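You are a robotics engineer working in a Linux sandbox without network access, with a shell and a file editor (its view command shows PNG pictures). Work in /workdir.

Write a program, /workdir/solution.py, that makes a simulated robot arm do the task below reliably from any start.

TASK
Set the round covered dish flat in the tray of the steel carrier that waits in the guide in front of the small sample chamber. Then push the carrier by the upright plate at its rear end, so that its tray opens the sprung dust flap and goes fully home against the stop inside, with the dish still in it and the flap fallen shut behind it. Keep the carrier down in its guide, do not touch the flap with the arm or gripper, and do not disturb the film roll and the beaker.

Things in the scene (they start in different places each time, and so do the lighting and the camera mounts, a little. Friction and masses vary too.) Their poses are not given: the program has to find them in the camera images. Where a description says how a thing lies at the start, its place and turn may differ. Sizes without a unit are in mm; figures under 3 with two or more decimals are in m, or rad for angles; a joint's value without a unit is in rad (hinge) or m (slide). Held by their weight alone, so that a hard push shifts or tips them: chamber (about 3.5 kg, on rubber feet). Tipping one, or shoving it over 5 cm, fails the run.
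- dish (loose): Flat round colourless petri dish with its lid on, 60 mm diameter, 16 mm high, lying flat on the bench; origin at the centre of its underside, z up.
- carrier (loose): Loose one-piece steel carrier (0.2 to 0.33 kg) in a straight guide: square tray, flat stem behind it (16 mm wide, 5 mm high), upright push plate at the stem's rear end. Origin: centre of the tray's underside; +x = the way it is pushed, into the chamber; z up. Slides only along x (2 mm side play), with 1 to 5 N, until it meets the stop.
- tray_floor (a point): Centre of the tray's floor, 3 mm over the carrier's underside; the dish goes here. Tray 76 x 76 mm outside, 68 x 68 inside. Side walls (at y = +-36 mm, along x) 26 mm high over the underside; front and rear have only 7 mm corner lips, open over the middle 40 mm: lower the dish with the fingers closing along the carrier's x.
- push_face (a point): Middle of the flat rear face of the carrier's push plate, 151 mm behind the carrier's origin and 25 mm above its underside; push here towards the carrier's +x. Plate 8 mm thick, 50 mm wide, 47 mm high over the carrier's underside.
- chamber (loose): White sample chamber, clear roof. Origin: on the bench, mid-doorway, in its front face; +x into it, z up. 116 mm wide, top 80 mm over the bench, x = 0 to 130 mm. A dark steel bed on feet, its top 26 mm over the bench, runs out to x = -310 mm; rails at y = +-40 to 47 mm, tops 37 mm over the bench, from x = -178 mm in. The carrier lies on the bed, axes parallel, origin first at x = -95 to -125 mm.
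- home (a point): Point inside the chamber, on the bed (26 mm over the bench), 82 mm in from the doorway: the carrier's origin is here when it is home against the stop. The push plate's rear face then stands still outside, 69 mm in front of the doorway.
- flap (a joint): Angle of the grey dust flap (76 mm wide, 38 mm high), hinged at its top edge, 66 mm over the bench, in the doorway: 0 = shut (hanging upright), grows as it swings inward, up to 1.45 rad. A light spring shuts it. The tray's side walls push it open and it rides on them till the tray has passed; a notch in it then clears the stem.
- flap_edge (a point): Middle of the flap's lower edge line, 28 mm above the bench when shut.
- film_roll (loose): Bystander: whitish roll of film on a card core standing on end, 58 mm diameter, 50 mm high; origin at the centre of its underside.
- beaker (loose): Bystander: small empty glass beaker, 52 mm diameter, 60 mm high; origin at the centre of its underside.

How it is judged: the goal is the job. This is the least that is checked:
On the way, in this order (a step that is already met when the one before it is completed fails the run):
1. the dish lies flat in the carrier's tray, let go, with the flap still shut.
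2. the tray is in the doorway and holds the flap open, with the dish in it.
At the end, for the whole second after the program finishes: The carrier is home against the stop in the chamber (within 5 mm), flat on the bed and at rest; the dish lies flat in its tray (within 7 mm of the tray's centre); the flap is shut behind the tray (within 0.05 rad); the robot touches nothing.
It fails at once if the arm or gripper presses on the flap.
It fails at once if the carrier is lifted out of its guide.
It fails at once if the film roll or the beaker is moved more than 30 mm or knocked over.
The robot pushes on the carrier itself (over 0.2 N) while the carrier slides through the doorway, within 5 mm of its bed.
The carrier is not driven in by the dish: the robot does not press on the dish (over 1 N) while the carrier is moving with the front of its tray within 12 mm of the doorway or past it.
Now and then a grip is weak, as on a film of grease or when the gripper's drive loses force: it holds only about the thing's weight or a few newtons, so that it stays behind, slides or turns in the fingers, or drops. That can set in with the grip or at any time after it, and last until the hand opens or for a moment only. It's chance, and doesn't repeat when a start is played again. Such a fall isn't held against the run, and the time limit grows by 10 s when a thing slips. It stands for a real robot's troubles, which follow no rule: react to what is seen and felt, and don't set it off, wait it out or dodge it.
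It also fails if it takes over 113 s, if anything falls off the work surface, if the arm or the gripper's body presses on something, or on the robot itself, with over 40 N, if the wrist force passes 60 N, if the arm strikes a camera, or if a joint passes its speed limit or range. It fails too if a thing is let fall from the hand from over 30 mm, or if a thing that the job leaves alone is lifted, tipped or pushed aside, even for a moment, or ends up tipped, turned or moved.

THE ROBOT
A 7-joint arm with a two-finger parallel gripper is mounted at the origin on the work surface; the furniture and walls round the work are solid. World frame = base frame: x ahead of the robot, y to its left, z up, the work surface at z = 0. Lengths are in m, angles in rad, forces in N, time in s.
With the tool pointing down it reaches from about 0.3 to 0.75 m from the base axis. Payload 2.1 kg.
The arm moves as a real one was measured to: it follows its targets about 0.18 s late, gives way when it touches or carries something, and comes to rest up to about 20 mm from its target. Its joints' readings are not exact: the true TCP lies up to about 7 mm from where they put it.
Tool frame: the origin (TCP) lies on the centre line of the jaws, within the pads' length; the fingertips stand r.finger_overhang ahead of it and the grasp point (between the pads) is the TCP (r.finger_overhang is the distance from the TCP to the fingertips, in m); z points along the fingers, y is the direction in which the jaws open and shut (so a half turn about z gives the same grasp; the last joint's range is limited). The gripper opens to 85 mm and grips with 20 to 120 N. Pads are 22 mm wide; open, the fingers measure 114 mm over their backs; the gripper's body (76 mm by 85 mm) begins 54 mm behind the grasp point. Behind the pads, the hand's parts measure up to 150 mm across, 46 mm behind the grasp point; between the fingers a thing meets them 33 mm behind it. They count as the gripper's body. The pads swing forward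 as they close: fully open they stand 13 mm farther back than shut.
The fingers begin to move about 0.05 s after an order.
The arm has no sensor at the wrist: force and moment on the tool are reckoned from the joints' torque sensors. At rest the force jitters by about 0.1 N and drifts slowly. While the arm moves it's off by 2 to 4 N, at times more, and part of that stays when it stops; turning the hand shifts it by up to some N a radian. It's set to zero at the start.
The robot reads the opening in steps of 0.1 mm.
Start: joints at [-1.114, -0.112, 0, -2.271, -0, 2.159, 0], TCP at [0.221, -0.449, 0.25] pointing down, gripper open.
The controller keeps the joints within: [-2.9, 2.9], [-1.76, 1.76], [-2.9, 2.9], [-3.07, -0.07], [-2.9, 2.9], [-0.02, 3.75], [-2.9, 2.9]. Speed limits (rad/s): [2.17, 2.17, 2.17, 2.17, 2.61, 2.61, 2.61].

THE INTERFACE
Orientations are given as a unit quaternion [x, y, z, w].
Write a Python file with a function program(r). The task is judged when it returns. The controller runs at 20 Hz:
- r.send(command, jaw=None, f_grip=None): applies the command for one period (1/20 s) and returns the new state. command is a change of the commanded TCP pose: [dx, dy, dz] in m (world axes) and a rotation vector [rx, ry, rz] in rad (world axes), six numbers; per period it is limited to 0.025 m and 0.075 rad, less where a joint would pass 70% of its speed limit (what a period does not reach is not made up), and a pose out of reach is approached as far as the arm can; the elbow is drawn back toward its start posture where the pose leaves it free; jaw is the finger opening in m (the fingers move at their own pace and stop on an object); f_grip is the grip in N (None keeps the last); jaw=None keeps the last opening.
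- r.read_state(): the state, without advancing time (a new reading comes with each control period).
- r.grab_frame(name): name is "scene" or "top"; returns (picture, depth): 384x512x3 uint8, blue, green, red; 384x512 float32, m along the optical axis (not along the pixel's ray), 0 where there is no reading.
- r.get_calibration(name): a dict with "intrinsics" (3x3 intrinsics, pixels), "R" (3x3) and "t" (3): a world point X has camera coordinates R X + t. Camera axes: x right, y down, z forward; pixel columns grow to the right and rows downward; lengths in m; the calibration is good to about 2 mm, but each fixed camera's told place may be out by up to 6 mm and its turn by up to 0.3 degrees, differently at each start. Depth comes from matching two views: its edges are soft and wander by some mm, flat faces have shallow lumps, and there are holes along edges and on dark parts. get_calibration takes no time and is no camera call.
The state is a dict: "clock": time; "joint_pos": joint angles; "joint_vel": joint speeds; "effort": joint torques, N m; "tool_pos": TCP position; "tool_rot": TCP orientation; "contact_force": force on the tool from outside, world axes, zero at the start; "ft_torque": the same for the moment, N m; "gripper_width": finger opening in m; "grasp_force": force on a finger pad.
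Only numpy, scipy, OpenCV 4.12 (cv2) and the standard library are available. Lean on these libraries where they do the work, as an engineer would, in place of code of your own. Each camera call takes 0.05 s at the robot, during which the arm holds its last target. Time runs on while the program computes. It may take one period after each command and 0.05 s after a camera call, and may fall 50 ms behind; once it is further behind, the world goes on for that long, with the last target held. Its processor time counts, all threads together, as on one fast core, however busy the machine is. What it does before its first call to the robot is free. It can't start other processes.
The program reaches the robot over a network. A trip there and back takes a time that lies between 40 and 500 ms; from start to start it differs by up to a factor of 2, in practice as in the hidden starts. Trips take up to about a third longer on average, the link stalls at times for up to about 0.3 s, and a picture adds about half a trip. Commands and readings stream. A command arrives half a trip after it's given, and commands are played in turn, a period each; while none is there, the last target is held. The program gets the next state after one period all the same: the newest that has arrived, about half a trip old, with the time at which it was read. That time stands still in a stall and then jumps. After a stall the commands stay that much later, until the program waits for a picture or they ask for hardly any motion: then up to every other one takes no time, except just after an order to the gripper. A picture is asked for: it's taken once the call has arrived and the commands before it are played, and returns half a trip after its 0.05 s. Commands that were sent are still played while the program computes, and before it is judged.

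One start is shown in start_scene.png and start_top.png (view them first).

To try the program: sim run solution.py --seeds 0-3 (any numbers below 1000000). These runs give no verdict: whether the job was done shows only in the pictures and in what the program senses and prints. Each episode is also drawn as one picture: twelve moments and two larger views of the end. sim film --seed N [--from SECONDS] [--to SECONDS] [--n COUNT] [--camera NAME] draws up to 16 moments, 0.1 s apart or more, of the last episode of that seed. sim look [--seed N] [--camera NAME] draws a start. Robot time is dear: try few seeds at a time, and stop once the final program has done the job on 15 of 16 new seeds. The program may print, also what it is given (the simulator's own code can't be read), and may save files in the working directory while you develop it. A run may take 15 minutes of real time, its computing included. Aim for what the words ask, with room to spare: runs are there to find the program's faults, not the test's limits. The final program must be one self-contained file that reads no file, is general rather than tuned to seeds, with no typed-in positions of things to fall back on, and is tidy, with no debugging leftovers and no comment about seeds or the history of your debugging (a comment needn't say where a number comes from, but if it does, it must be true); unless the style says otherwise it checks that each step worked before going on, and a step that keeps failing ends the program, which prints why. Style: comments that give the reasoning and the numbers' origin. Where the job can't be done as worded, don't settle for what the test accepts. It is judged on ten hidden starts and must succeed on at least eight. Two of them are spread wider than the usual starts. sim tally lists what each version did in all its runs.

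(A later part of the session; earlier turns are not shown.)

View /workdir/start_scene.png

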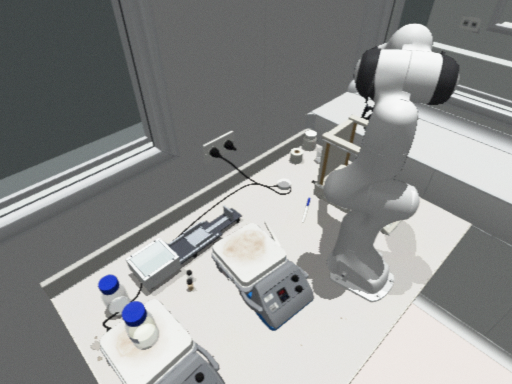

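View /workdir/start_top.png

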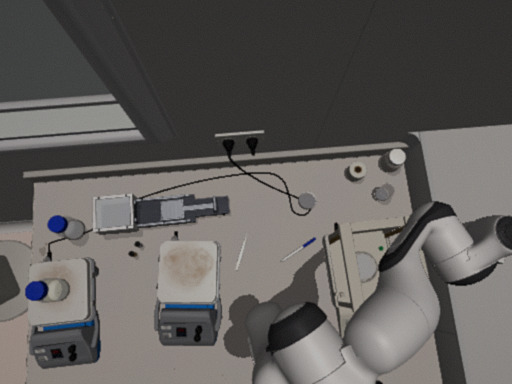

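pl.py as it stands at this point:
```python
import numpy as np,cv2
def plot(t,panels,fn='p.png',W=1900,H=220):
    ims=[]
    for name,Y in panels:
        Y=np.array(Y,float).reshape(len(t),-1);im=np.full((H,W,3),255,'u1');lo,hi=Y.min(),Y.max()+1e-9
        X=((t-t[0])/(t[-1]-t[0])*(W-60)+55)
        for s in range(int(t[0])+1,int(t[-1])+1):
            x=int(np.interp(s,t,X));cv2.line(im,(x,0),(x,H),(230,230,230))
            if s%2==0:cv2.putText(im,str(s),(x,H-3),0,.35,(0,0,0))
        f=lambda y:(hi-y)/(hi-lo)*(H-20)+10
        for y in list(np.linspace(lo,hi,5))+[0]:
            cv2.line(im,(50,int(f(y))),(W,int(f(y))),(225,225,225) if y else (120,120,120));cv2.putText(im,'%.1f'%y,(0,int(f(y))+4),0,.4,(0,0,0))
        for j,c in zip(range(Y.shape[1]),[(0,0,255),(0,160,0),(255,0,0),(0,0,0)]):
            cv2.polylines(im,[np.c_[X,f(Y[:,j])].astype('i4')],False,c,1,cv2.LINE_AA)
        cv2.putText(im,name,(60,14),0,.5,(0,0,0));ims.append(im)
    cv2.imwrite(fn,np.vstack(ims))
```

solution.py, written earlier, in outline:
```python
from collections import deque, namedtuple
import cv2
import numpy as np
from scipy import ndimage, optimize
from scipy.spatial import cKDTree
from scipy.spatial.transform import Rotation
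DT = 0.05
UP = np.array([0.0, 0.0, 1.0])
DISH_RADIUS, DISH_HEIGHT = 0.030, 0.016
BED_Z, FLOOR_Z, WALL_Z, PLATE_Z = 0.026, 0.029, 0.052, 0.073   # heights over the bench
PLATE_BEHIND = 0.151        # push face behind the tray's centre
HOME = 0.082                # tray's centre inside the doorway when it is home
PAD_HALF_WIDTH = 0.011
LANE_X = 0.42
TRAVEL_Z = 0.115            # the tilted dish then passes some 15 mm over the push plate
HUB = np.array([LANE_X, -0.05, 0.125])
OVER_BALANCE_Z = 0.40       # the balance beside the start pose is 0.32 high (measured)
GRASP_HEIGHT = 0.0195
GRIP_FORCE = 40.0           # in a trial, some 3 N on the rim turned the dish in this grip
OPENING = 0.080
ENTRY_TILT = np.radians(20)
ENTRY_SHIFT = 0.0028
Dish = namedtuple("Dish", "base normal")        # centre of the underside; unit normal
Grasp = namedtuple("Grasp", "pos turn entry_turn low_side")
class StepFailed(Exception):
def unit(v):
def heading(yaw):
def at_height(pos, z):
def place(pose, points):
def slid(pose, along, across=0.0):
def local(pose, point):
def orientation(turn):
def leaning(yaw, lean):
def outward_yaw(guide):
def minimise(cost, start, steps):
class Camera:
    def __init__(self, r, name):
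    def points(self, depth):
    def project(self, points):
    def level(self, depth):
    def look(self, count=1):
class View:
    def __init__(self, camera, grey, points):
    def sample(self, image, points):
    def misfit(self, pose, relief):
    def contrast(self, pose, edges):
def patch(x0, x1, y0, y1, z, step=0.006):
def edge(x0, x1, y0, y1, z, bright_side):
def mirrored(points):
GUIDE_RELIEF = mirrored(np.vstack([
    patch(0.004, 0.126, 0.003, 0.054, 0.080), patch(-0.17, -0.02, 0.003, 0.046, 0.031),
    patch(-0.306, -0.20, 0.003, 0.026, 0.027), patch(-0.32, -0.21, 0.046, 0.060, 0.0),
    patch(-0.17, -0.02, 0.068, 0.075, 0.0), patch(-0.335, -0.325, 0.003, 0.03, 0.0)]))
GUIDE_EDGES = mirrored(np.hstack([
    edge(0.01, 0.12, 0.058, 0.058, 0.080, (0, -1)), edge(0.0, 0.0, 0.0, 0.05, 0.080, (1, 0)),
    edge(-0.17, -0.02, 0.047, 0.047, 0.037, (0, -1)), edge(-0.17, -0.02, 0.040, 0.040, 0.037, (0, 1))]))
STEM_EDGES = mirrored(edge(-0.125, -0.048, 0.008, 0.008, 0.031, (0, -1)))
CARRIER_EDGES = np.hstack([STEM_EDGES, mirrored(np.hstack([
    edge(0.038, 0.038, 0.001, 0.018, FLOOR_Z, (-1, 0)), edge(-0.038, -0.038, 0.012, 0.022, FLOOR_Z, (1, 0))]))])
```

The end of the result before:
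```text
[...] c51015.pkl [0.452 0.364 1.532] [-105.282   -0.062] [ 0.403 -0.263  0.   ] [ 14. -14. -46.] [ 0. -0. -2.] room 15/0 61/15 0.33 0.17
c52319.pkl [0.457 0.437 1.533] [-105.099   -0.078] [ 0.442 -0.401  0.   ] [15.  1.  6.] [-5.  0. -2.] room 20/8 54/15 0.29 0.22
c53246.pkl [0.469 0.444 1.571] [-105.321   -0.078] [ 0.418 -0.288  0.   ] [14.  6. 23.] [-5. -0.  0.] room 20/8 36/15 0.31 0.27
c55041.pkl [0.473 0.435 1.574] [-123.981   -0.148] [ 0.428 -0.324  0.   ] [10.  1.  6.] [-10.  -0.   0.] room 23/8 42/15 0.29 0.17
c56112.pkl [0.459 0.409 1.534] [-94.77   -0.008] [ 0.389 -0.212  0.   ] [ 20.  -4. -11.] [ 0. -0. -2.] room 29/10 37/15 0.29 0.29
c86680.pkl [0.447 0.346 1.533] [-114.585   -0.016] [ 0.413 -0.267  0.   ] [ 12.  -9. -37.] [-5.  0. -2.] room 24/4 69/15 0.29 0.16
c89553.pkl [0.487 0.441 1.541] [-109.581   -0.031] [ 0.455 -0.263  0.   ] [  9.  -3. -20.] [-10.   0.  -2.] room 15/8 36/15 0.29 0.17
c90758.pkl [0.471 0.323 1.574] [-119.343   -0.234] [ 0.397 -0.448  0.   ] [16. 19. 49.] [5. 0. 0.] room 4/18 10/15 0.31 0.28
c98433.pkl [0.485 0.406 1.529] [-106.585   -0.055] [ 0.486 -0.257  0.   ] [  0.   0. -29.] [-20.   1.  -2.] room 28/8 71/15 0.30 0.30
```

```bash
cd /workdir; mkdir -p logs; cat > shim.py <<'E'

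import pickle, sys
_program = program
_ev=[]
_step=Arm.step
def step(self,*a,**k):
    _step(self,*a,**k);f=sys._getframe(1)
    while f.f_code.co_name not in('run','pick_up','set_down','look_for_dish','push'):f=f.f_back
    _ev.append(('s',f.f_code.co_name,self.target.copy(),self.pos,self.trim.copy(),self.state,self.recent[0],f.f_lineno))
Arm.step=step
_fae=find_arm_error
def find_arm_error(v,s):
    e=_fae(v,s);print(' t%.1f arm err'%s['clock'],None if e is None else (e*1e3).round(1),'q',s['joint_pos'].round(2));_ev.append(('cap',s));return e
_pg=plan_grasp
def plan_grasp(d,c,o):
    g=_pg(d,c,o);print(' dish',d.base.round(3),d.normal.round(2),'carrier',c.round(3),'turn',np.degrees(g.turn).round(),np.degrees(g.entry_turn).round());return g
_sj=Arm.set_jaw
def set_jaw(self,w):
    print(' t%.1f jaw'%self.state['clock'],w,'pos',(self.pos*1e3).round(1),'off',((self.pos-self.target)*1e3).round(1),'F',self.force.round(1));_sj(self,w)
Arm.set_jaw=set_jaw
class _R:
    def __init__(s,r):s.r=r
    def __getattr__(s,n):return getattr(s.r,n)
    def grab_frame(s,n):
        f=s.r.grab_frame(n);_ev.append(('f',n,f));return f
def program(r):
    try:_program(_R(r))
    finally:
        k=int(abs(r.get_calibration('top')['t'][0])*1e7)%100000;print(' log',k)
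        pickle.dump((_ev,{n:r.get_calibration(n) for n in('top','scene')}),open('logs/%d.pkl'%k,'wb'))
E
cat > lp.py <<'E'
import pickle,sys;from pl import *
ev,cal=pickle.load(open('logs/%s.pkl'%sys.argv[1],'rb'));L=[e for e in ev if e[0]=='s']
if len(sys.argv)>2:L=[e for e in L if float(sys.argv[2])<e[5]['clock']<float(sys.argv[3])]
t=np.array([l[5]['clock'] for l in L]);g=lambda k:np.array([l[5][k] for l in L]);a=lambda i:np.array([l[i] for l in L])
plot(t,[('pos',a(3)*1e3),('pos-ref',np.clip(a(3)-a(6),-.012,.012)*1e3),('trim',a(4)*1e3),('F',g('contact_force')),('w',np.c_[g('gripper_width')*1e3,g('grasp_force')]),('z',np.clip(np.c_[a(6)[:,2],a(3)[:,2]],0,.11)*1e3)])
E
cat solution.py shim.py > dev.py; sim run dev.py --seeds 0-2
```

```text
seed 0: ran (58.82 s, 0.62 s of it while the program computed)
  peaks (forces smoothed over 0.04 s; joint_speed as a share of its limit): {'wrist_N': 45.52, 'joint_speed': 0.43}
  printed:
     dish [ 0.409 -0.29   0.   ] [0. 0. 1.] carrier [0.478 0.331 1.519] turn [ 14.  -5. -20.] [-5.  0. -3.]
     t8.5 arm err [0.  1.1 3.2] q [-0.59  0.31 -0.   -2.16 -0.06  2.2  -0.18]
     t11.8 jaw 0.0 pos [ 408.9 -290.2   18.8] off [ 0.2 -0.7 -0.7] F [-3.1 -0.6  1.1]
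     t19.4 arm err [ 6.4 -2.5  1.2] q [ 0.47  0.3   0.15 -2.21 -0.19  2.57  0.81]
     t26.7 jaw 0.08 pos [475.1 334.8  57. ] off [4.8 3.2 0.7] F [-4.8 -2.5  2.7]
    32 s: dish 2.5 mm along and 2.8 mm across from the tray's centre, flat in the tray
    Stopped: the carrier stays 120 mm short of home
     log 4803
seed 1: ran (48.23 s, 0.49 s of it while the program computed)
  peaks (forces smoothed over 0.04 s; joint_speed as a share of its limit): {'wrist_N': 9.84, 'joint_speed': 0.47}
  printed:
     dish [ 0.425 -0.279  0.   ] [0. 0. 1.] carrier [0.446 0.238 1.654] turn [19.  5. 14.] [0. 0. 5.]
     t8.0 arm err [-6.4  2.7  1.8] q [-0.48  0.34 -0.01 -2.13 -0.26  2.17 -0.55]
     t11.1 jaw 0.0 pos [ 425.8 -280.    18.9] off [ 0.6 -1.1 -0.6] F [ 2.8  4.6 -2. ]
     t17.6 arm err [-2.1  0.3 -0.9] q [ 0.32  0.14  0.16 -2.41 -0.04  2.54  0.41]
     t24.3 jaw 0.08 pos [446.2 239.4  56.1] off [8.3 2.4 0.9] F [1.7 3.4 6.8]
    29 s: dish 4.1 mm along and 1.6 mm across from the tray's centre, flat in the tray
    46 s: the carrier is home (gap seen: 1.0 mm)
     log 94299
seed 2: ran (112.08 s, 0.91 s of it while the program computed)
  peaks (forces smoothed over 0.04 s; joint_speed as a share of its limit): {'wrist_N': 24.16, 'joint_speed': 0.58}
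  printed:
     dish [ 0.495 -0.253  0.   ] [0. 0. 1.] carrier [0.435 0.319 1.532] turn [-9. -4. 23.] [10. -0. -2.]
     t9.0 arm err [ 1.1 -1.1 -0.2] q [-0.5   0.26  0.01 -2.31  0.29  2.65 -1.13]
     t12.1 jaw 0.0 pos [ 495.9 -253.1   18.7] off [ 0.7  0.3 -0.8] F [ 0.4  0.4 -1. ]
     t19.3 arm err [ 1.2 -3.6  0.7] q [ 0.38  0.32  0.22 -2.12  0.03  2.31  0.6 ]
     t25.8 jaw 0.08 pos [447.3 321.2  57.4] off [3.5 3.  1.2] F [-0.6 -0.9  0.1]
    31 s: dish 8.7 mm along and -6.8 mm across from the tray's centre, flat in the tray
     dish [0.442 0.328 0.028] [0. 0. 1.] carrier [0.435 0.319 1.534] turn [-10.   0.  -2.] [10. -0. -2.]
     t38.5 arm err [ 4.  -2.5  1.1] q [ 0.58  0.25  0.07 -2.35 -0.32  2.7   0.96]
     t41.0 jaw 0.0 pos [442.4 328.7  46.8] off [ 0.6  0.8 -1. ] F [ 0.8  1.3 -1. ]
     t47.8 arm err [ 1.  -3.3  0.5] q [ 0.55  0.3   0.04 -2.14  0.11  2.31  0.52]
     t54.6 jaw 0.08 pos [445.7 319.   54.9] off [1.3 4.3 1. ] F [ 0.1 -0.9  0. ]
    60 s: dish 6.0 mm along and -7.5 mm across from the tray's centre, flat in the tray
     dish [0.444 0.325 0.028] [0. 0. 1.] carrier [0.436 0.319 1.541] turn [-10.   0.  -2.] [10. -0. -2.]
     t67.1 arm err [ 3.7 -2.3  0.6] q [ 0.57  0.25  0.07 -2.35 -0.32  2.7   0.94]
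     t69.5 jaw 0.0 pos [444.3 325.5  46.9] off [ 0.6  0.8 -0.9] F [-1.7  0.1  1.4]
     t76.1 arm err [ 1.2 -3.2  0.7] q [ 0.55  0.3   0.04 -2.14  0.11  2.3   0.51]
     t83.0 jaw 0.08 pos [446.6 315.7  55.5] off [1.3 4.2 0.9] F [-2.8 -0.3  0.1]
    88 s: dish -3.7 mm along and -4.6 mm across from the tray's centre, flat in the tray
    Stopped: the carrier stays 119 mm short of home
     log 77056
seed 0 drawn, picture: /workdir/pics/film_26_0.png
seed 1 drawn, picture: /workdir/pics/film_26_1.png
seed 2 drawn, picture: /workdir/pics/film_26_2.png
3 run
```

```bash
cd /workdir; python3 lp.py 4803; cp p.png p0.png; python3 lp.py 77056 0 45;  cp p.png p2.png; python3 lp.py 94299
```

View /workdir/p0.png

View /workdir/p.png

View /workdir/pics/film_26_0.png

View /workdir/pics/film_26_2.png

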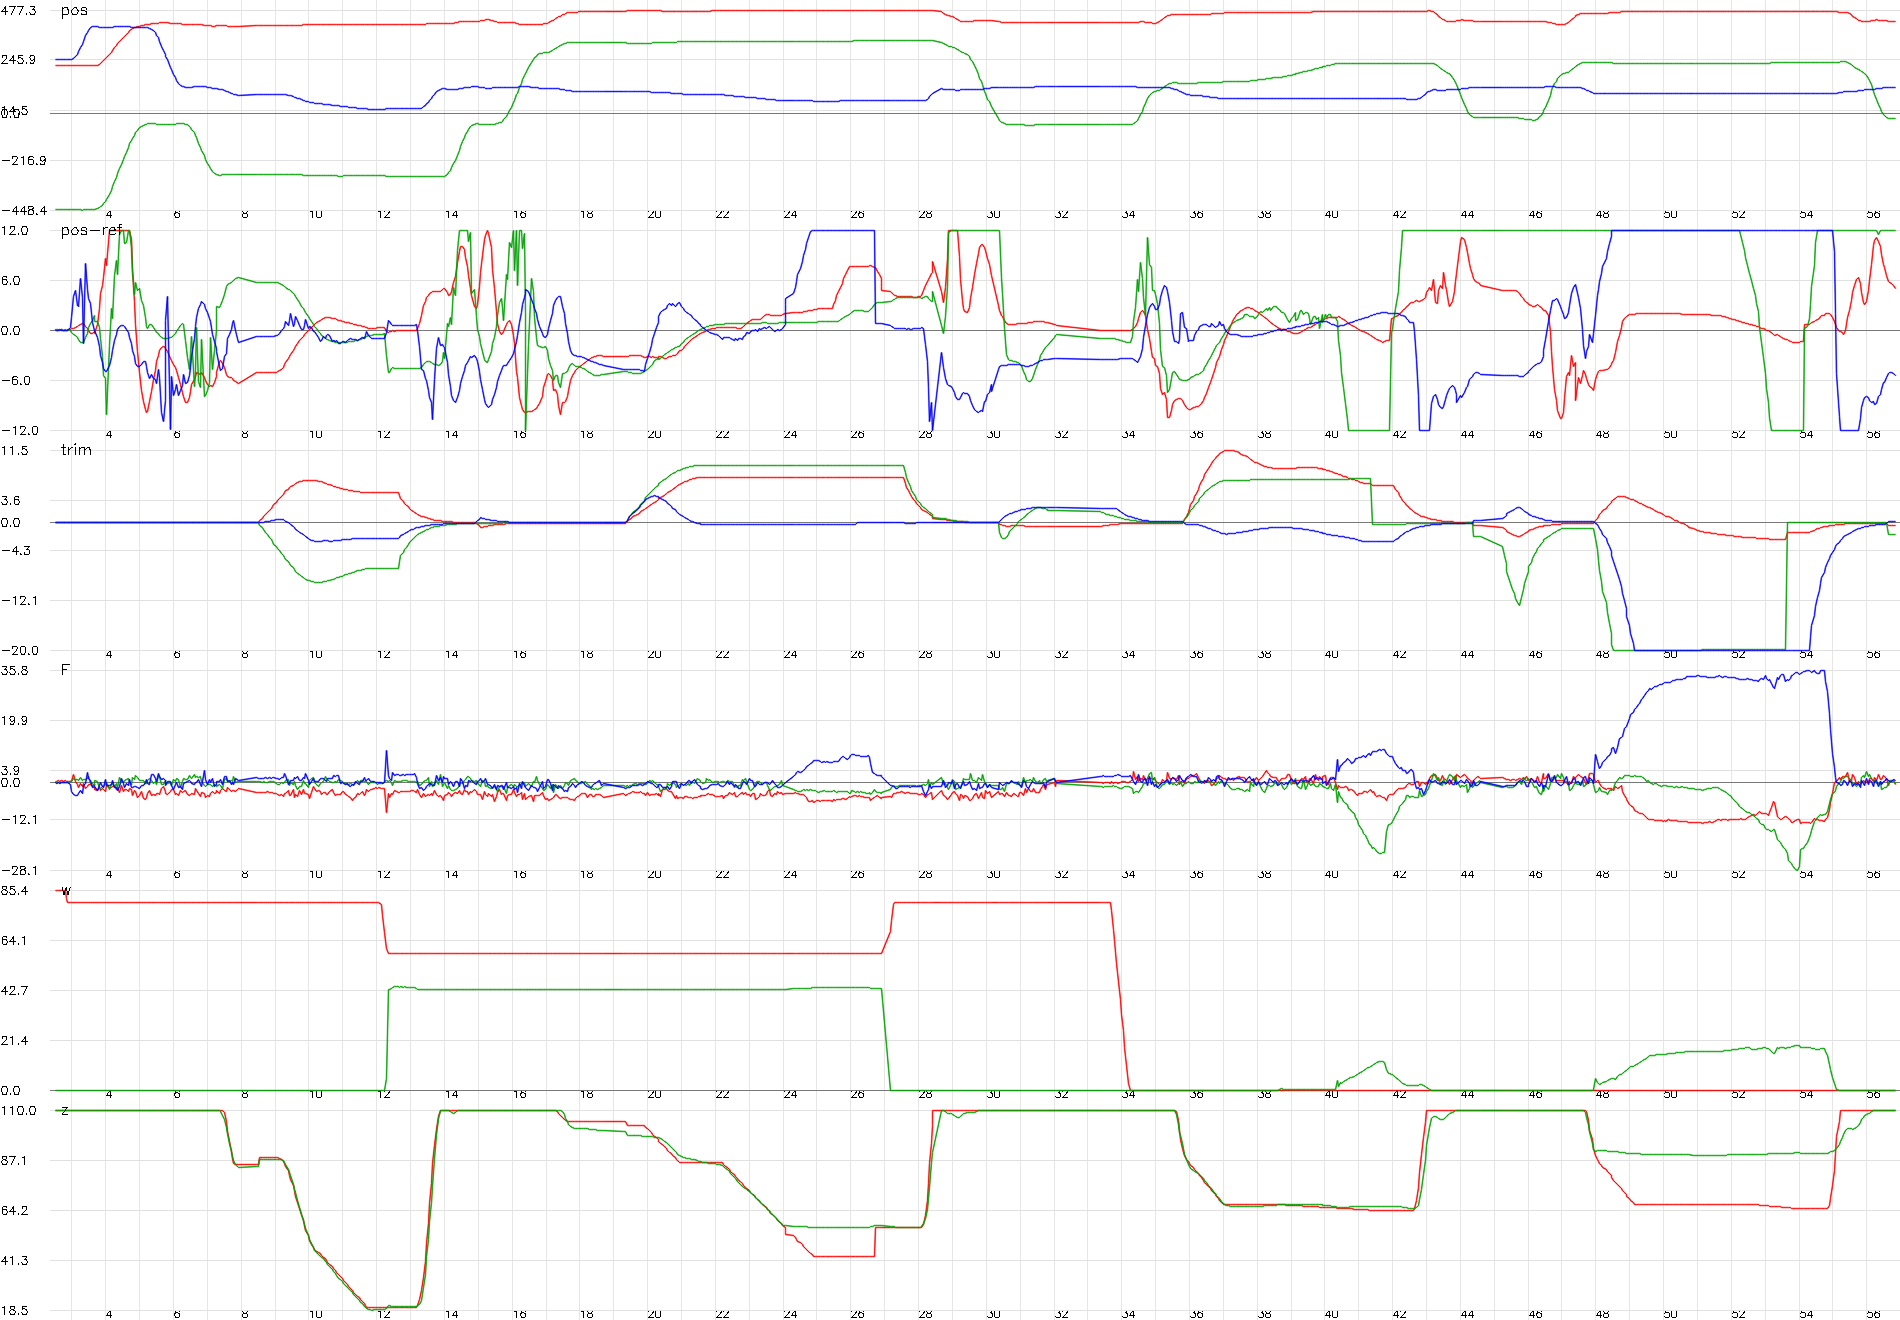

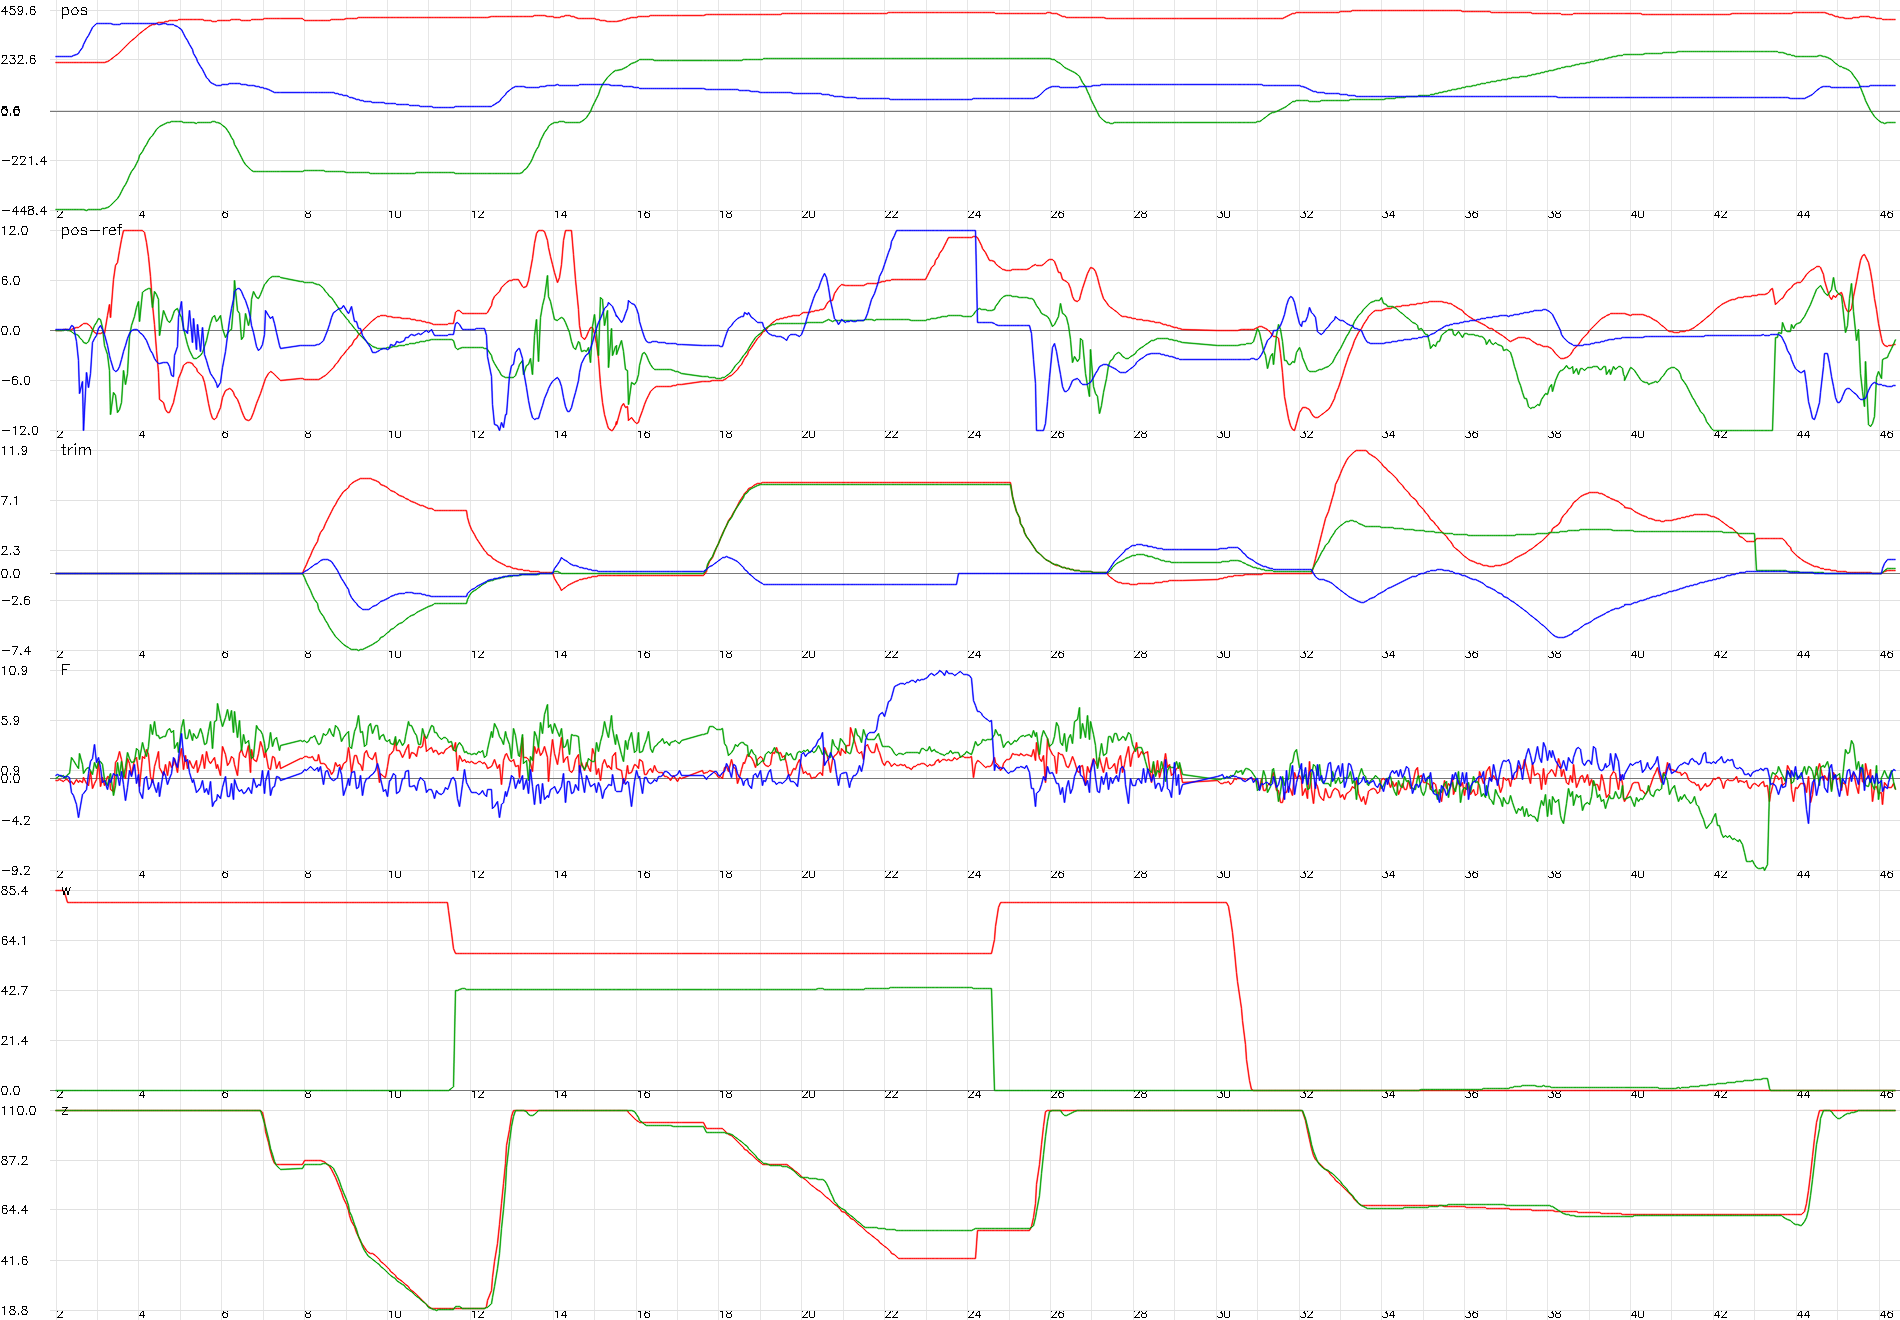

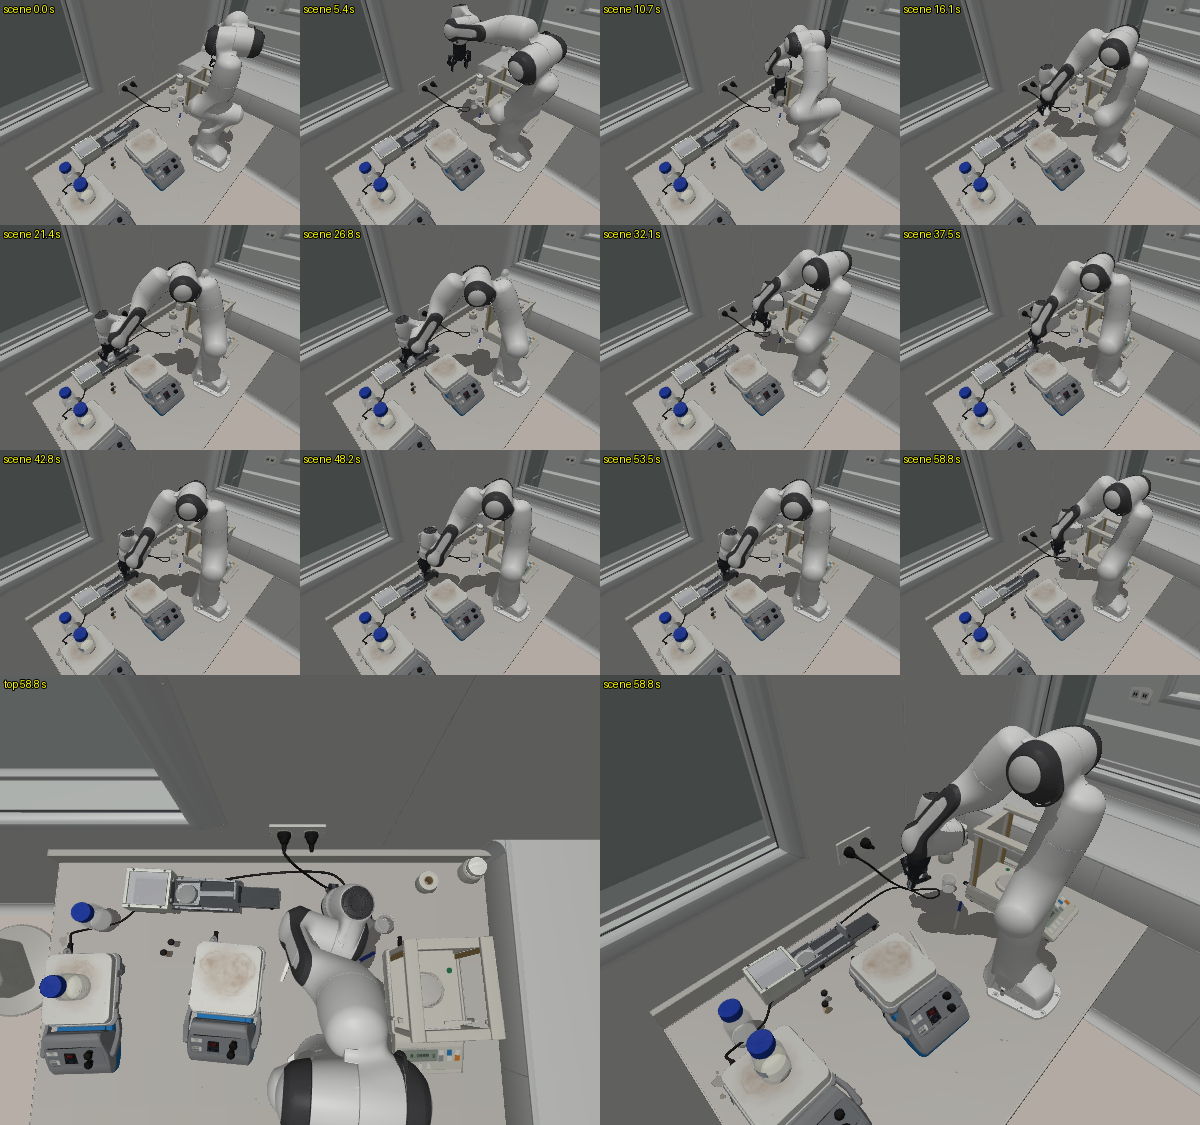

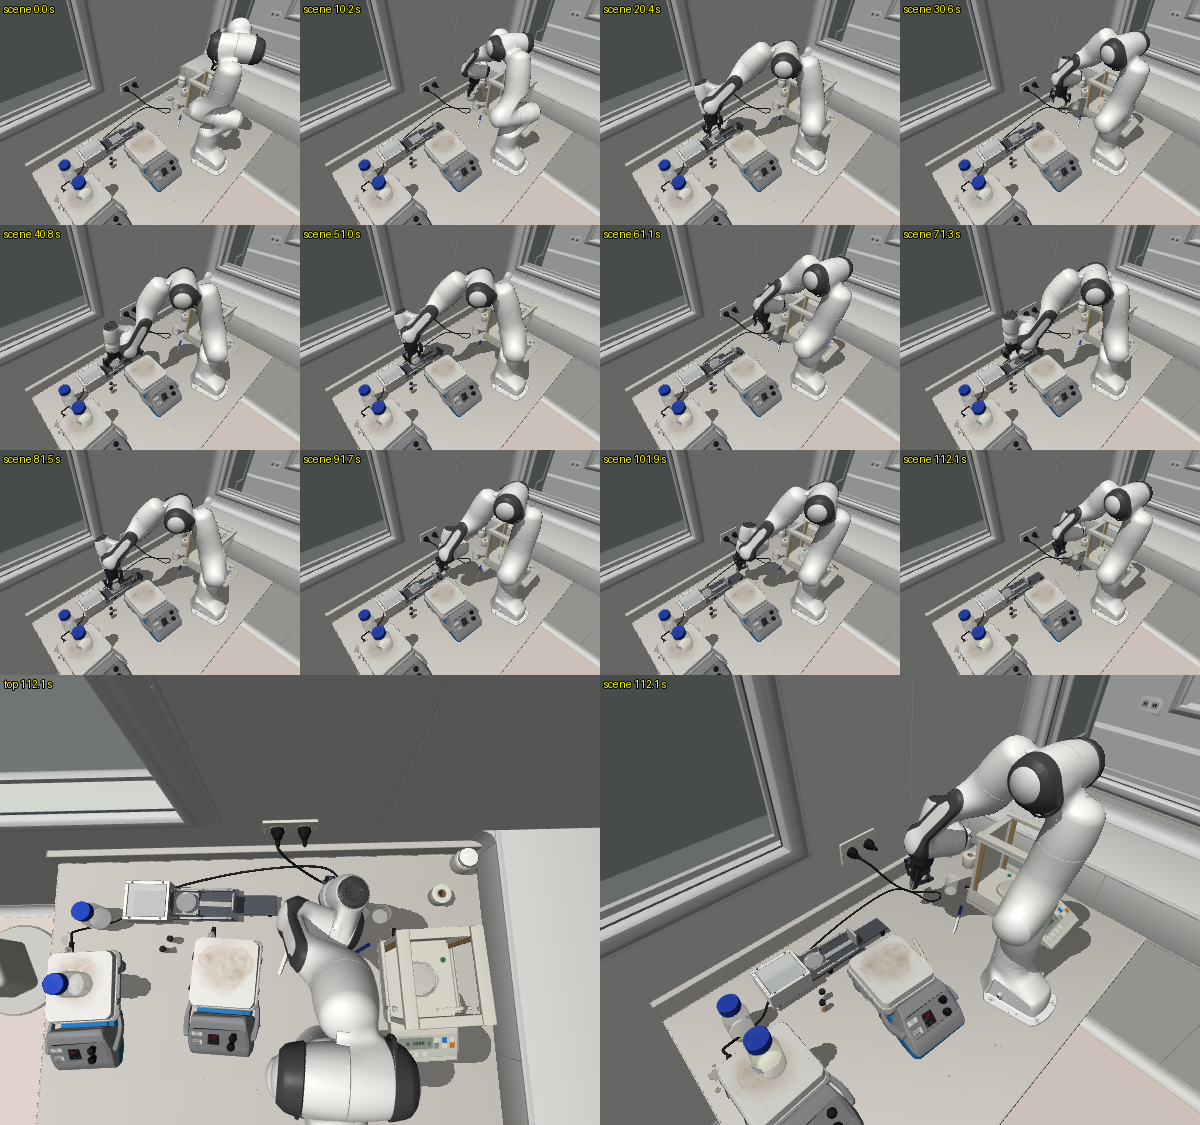

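```bash
cd /workdir; cat > t7.py <<'E'
import pickle,sys,cv2
import solution as s, numpy as np
from scipy.spatial.transform import Rotation
np.set_printoptions(precision=3,suppress=True,linewidth=200)
class R:
    def __init__(s,cal):s.cal=cal;s.q=[]
    def get_calibration(s,n):return s.cal[n]
    def grab_frame(s,n):return s.q.pop(0)
def load(k):
    ev,cal=pickle.load(open('logs/%s.pkl'%k,'rb'));r=R(cal);cam=s.Camera(r,'top');out=[];q=[]
    for e in ev+[('end',)]:
        if e[0]=='f' and e[1]=='top':q.append(e[2])
        elif q:r.q=q;out.append([cam.look(len(q)),None]);q=[]
        if e[0]=='cap':out[-1][1]=e[1]
    return out
if __name__=='__main__':
  rows=[];caps=[]
  for k in ('4803','94299','77056'):
    V=load(k);g,c=s.find_carrier(V[0][0],s.find_guide(V[0][0]));row=[]
    looks=[v for v,st in V[1:] if st is None]
    for v in looks[-3:-1] if k!='94299' else looks:
        y,x=np.mgrid[.07:-.07:-.0004,-.33:.05:.0004]
        im=np.clip(v.sample(v.grey,s.place(g,np.dstack([x,y,0*x+.03])))*1.5,0,255).astype('u1');im[175,::6]=255;row.append(im)
        sl=max(np.arange(-.13,.09,.002),key=lambda x:v.contrast(s.slid(g,x),s.CARRIER_EDGES))
        p=s.minimise(lambda p:-v.contrast(p,s.CARRIER_EDGES),s.slid(g,sl),[.002,.002,.01]);print(k,s.local(g,s.at_height(p,0))*1e3,np.degrees(p[2]-g[2]))
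    rows.append(np.hstack(row))
    for v,st in V:
        if st is None:continue
        e=s.find_arm_error(v,st);link=Rotation.from_quat(st["tool_rot"])*Rotation.from_rotvec(-st["joint_pos"][6]*s.UP)
        c0=st["tool_pos"]-s.CAP_BEHIND*link.apply(s.UP)+e;x,y=np.mgrid[.058:-.058:-.0005,-.058:.058:.0005]
        im=np.clip(v.sample(v.grey,c0+np.dstack([x,y])@link.apply([[1,0,.176],[0,1,0]]))*1.7,0,255).astype('u1');cv2.circle(im,(116,116),65,255);caps.append(im)
  a=np.vstack(rows);b=np.hstack(caps[:8]);cv2.imwrite('a.png',np.vstack([a[:,:b.shape[1]],b]))
E
python3 t7.py; sim film --seed 0 --from 39 --to 42 --n 4 --camera top
```

View /workdir/a.png

```text
4803 [-99.884   0.046   0.   ] -0.140304318357631
4803 [-39.258  -2.169   0.   ] -0.891134855770934
94299 [-114.791    0.613    0.   ] 0.20675079858742074
94299 [49.684 -0.722  0.   ] 0.08827457694226495
77056 [-104.994   -2.177    0.   ] 0.724268432819155
77056 [-37.25   -2.231   0.   ] 0.2800644550256041
picture: /workdir/pics/part_1_0.png
```

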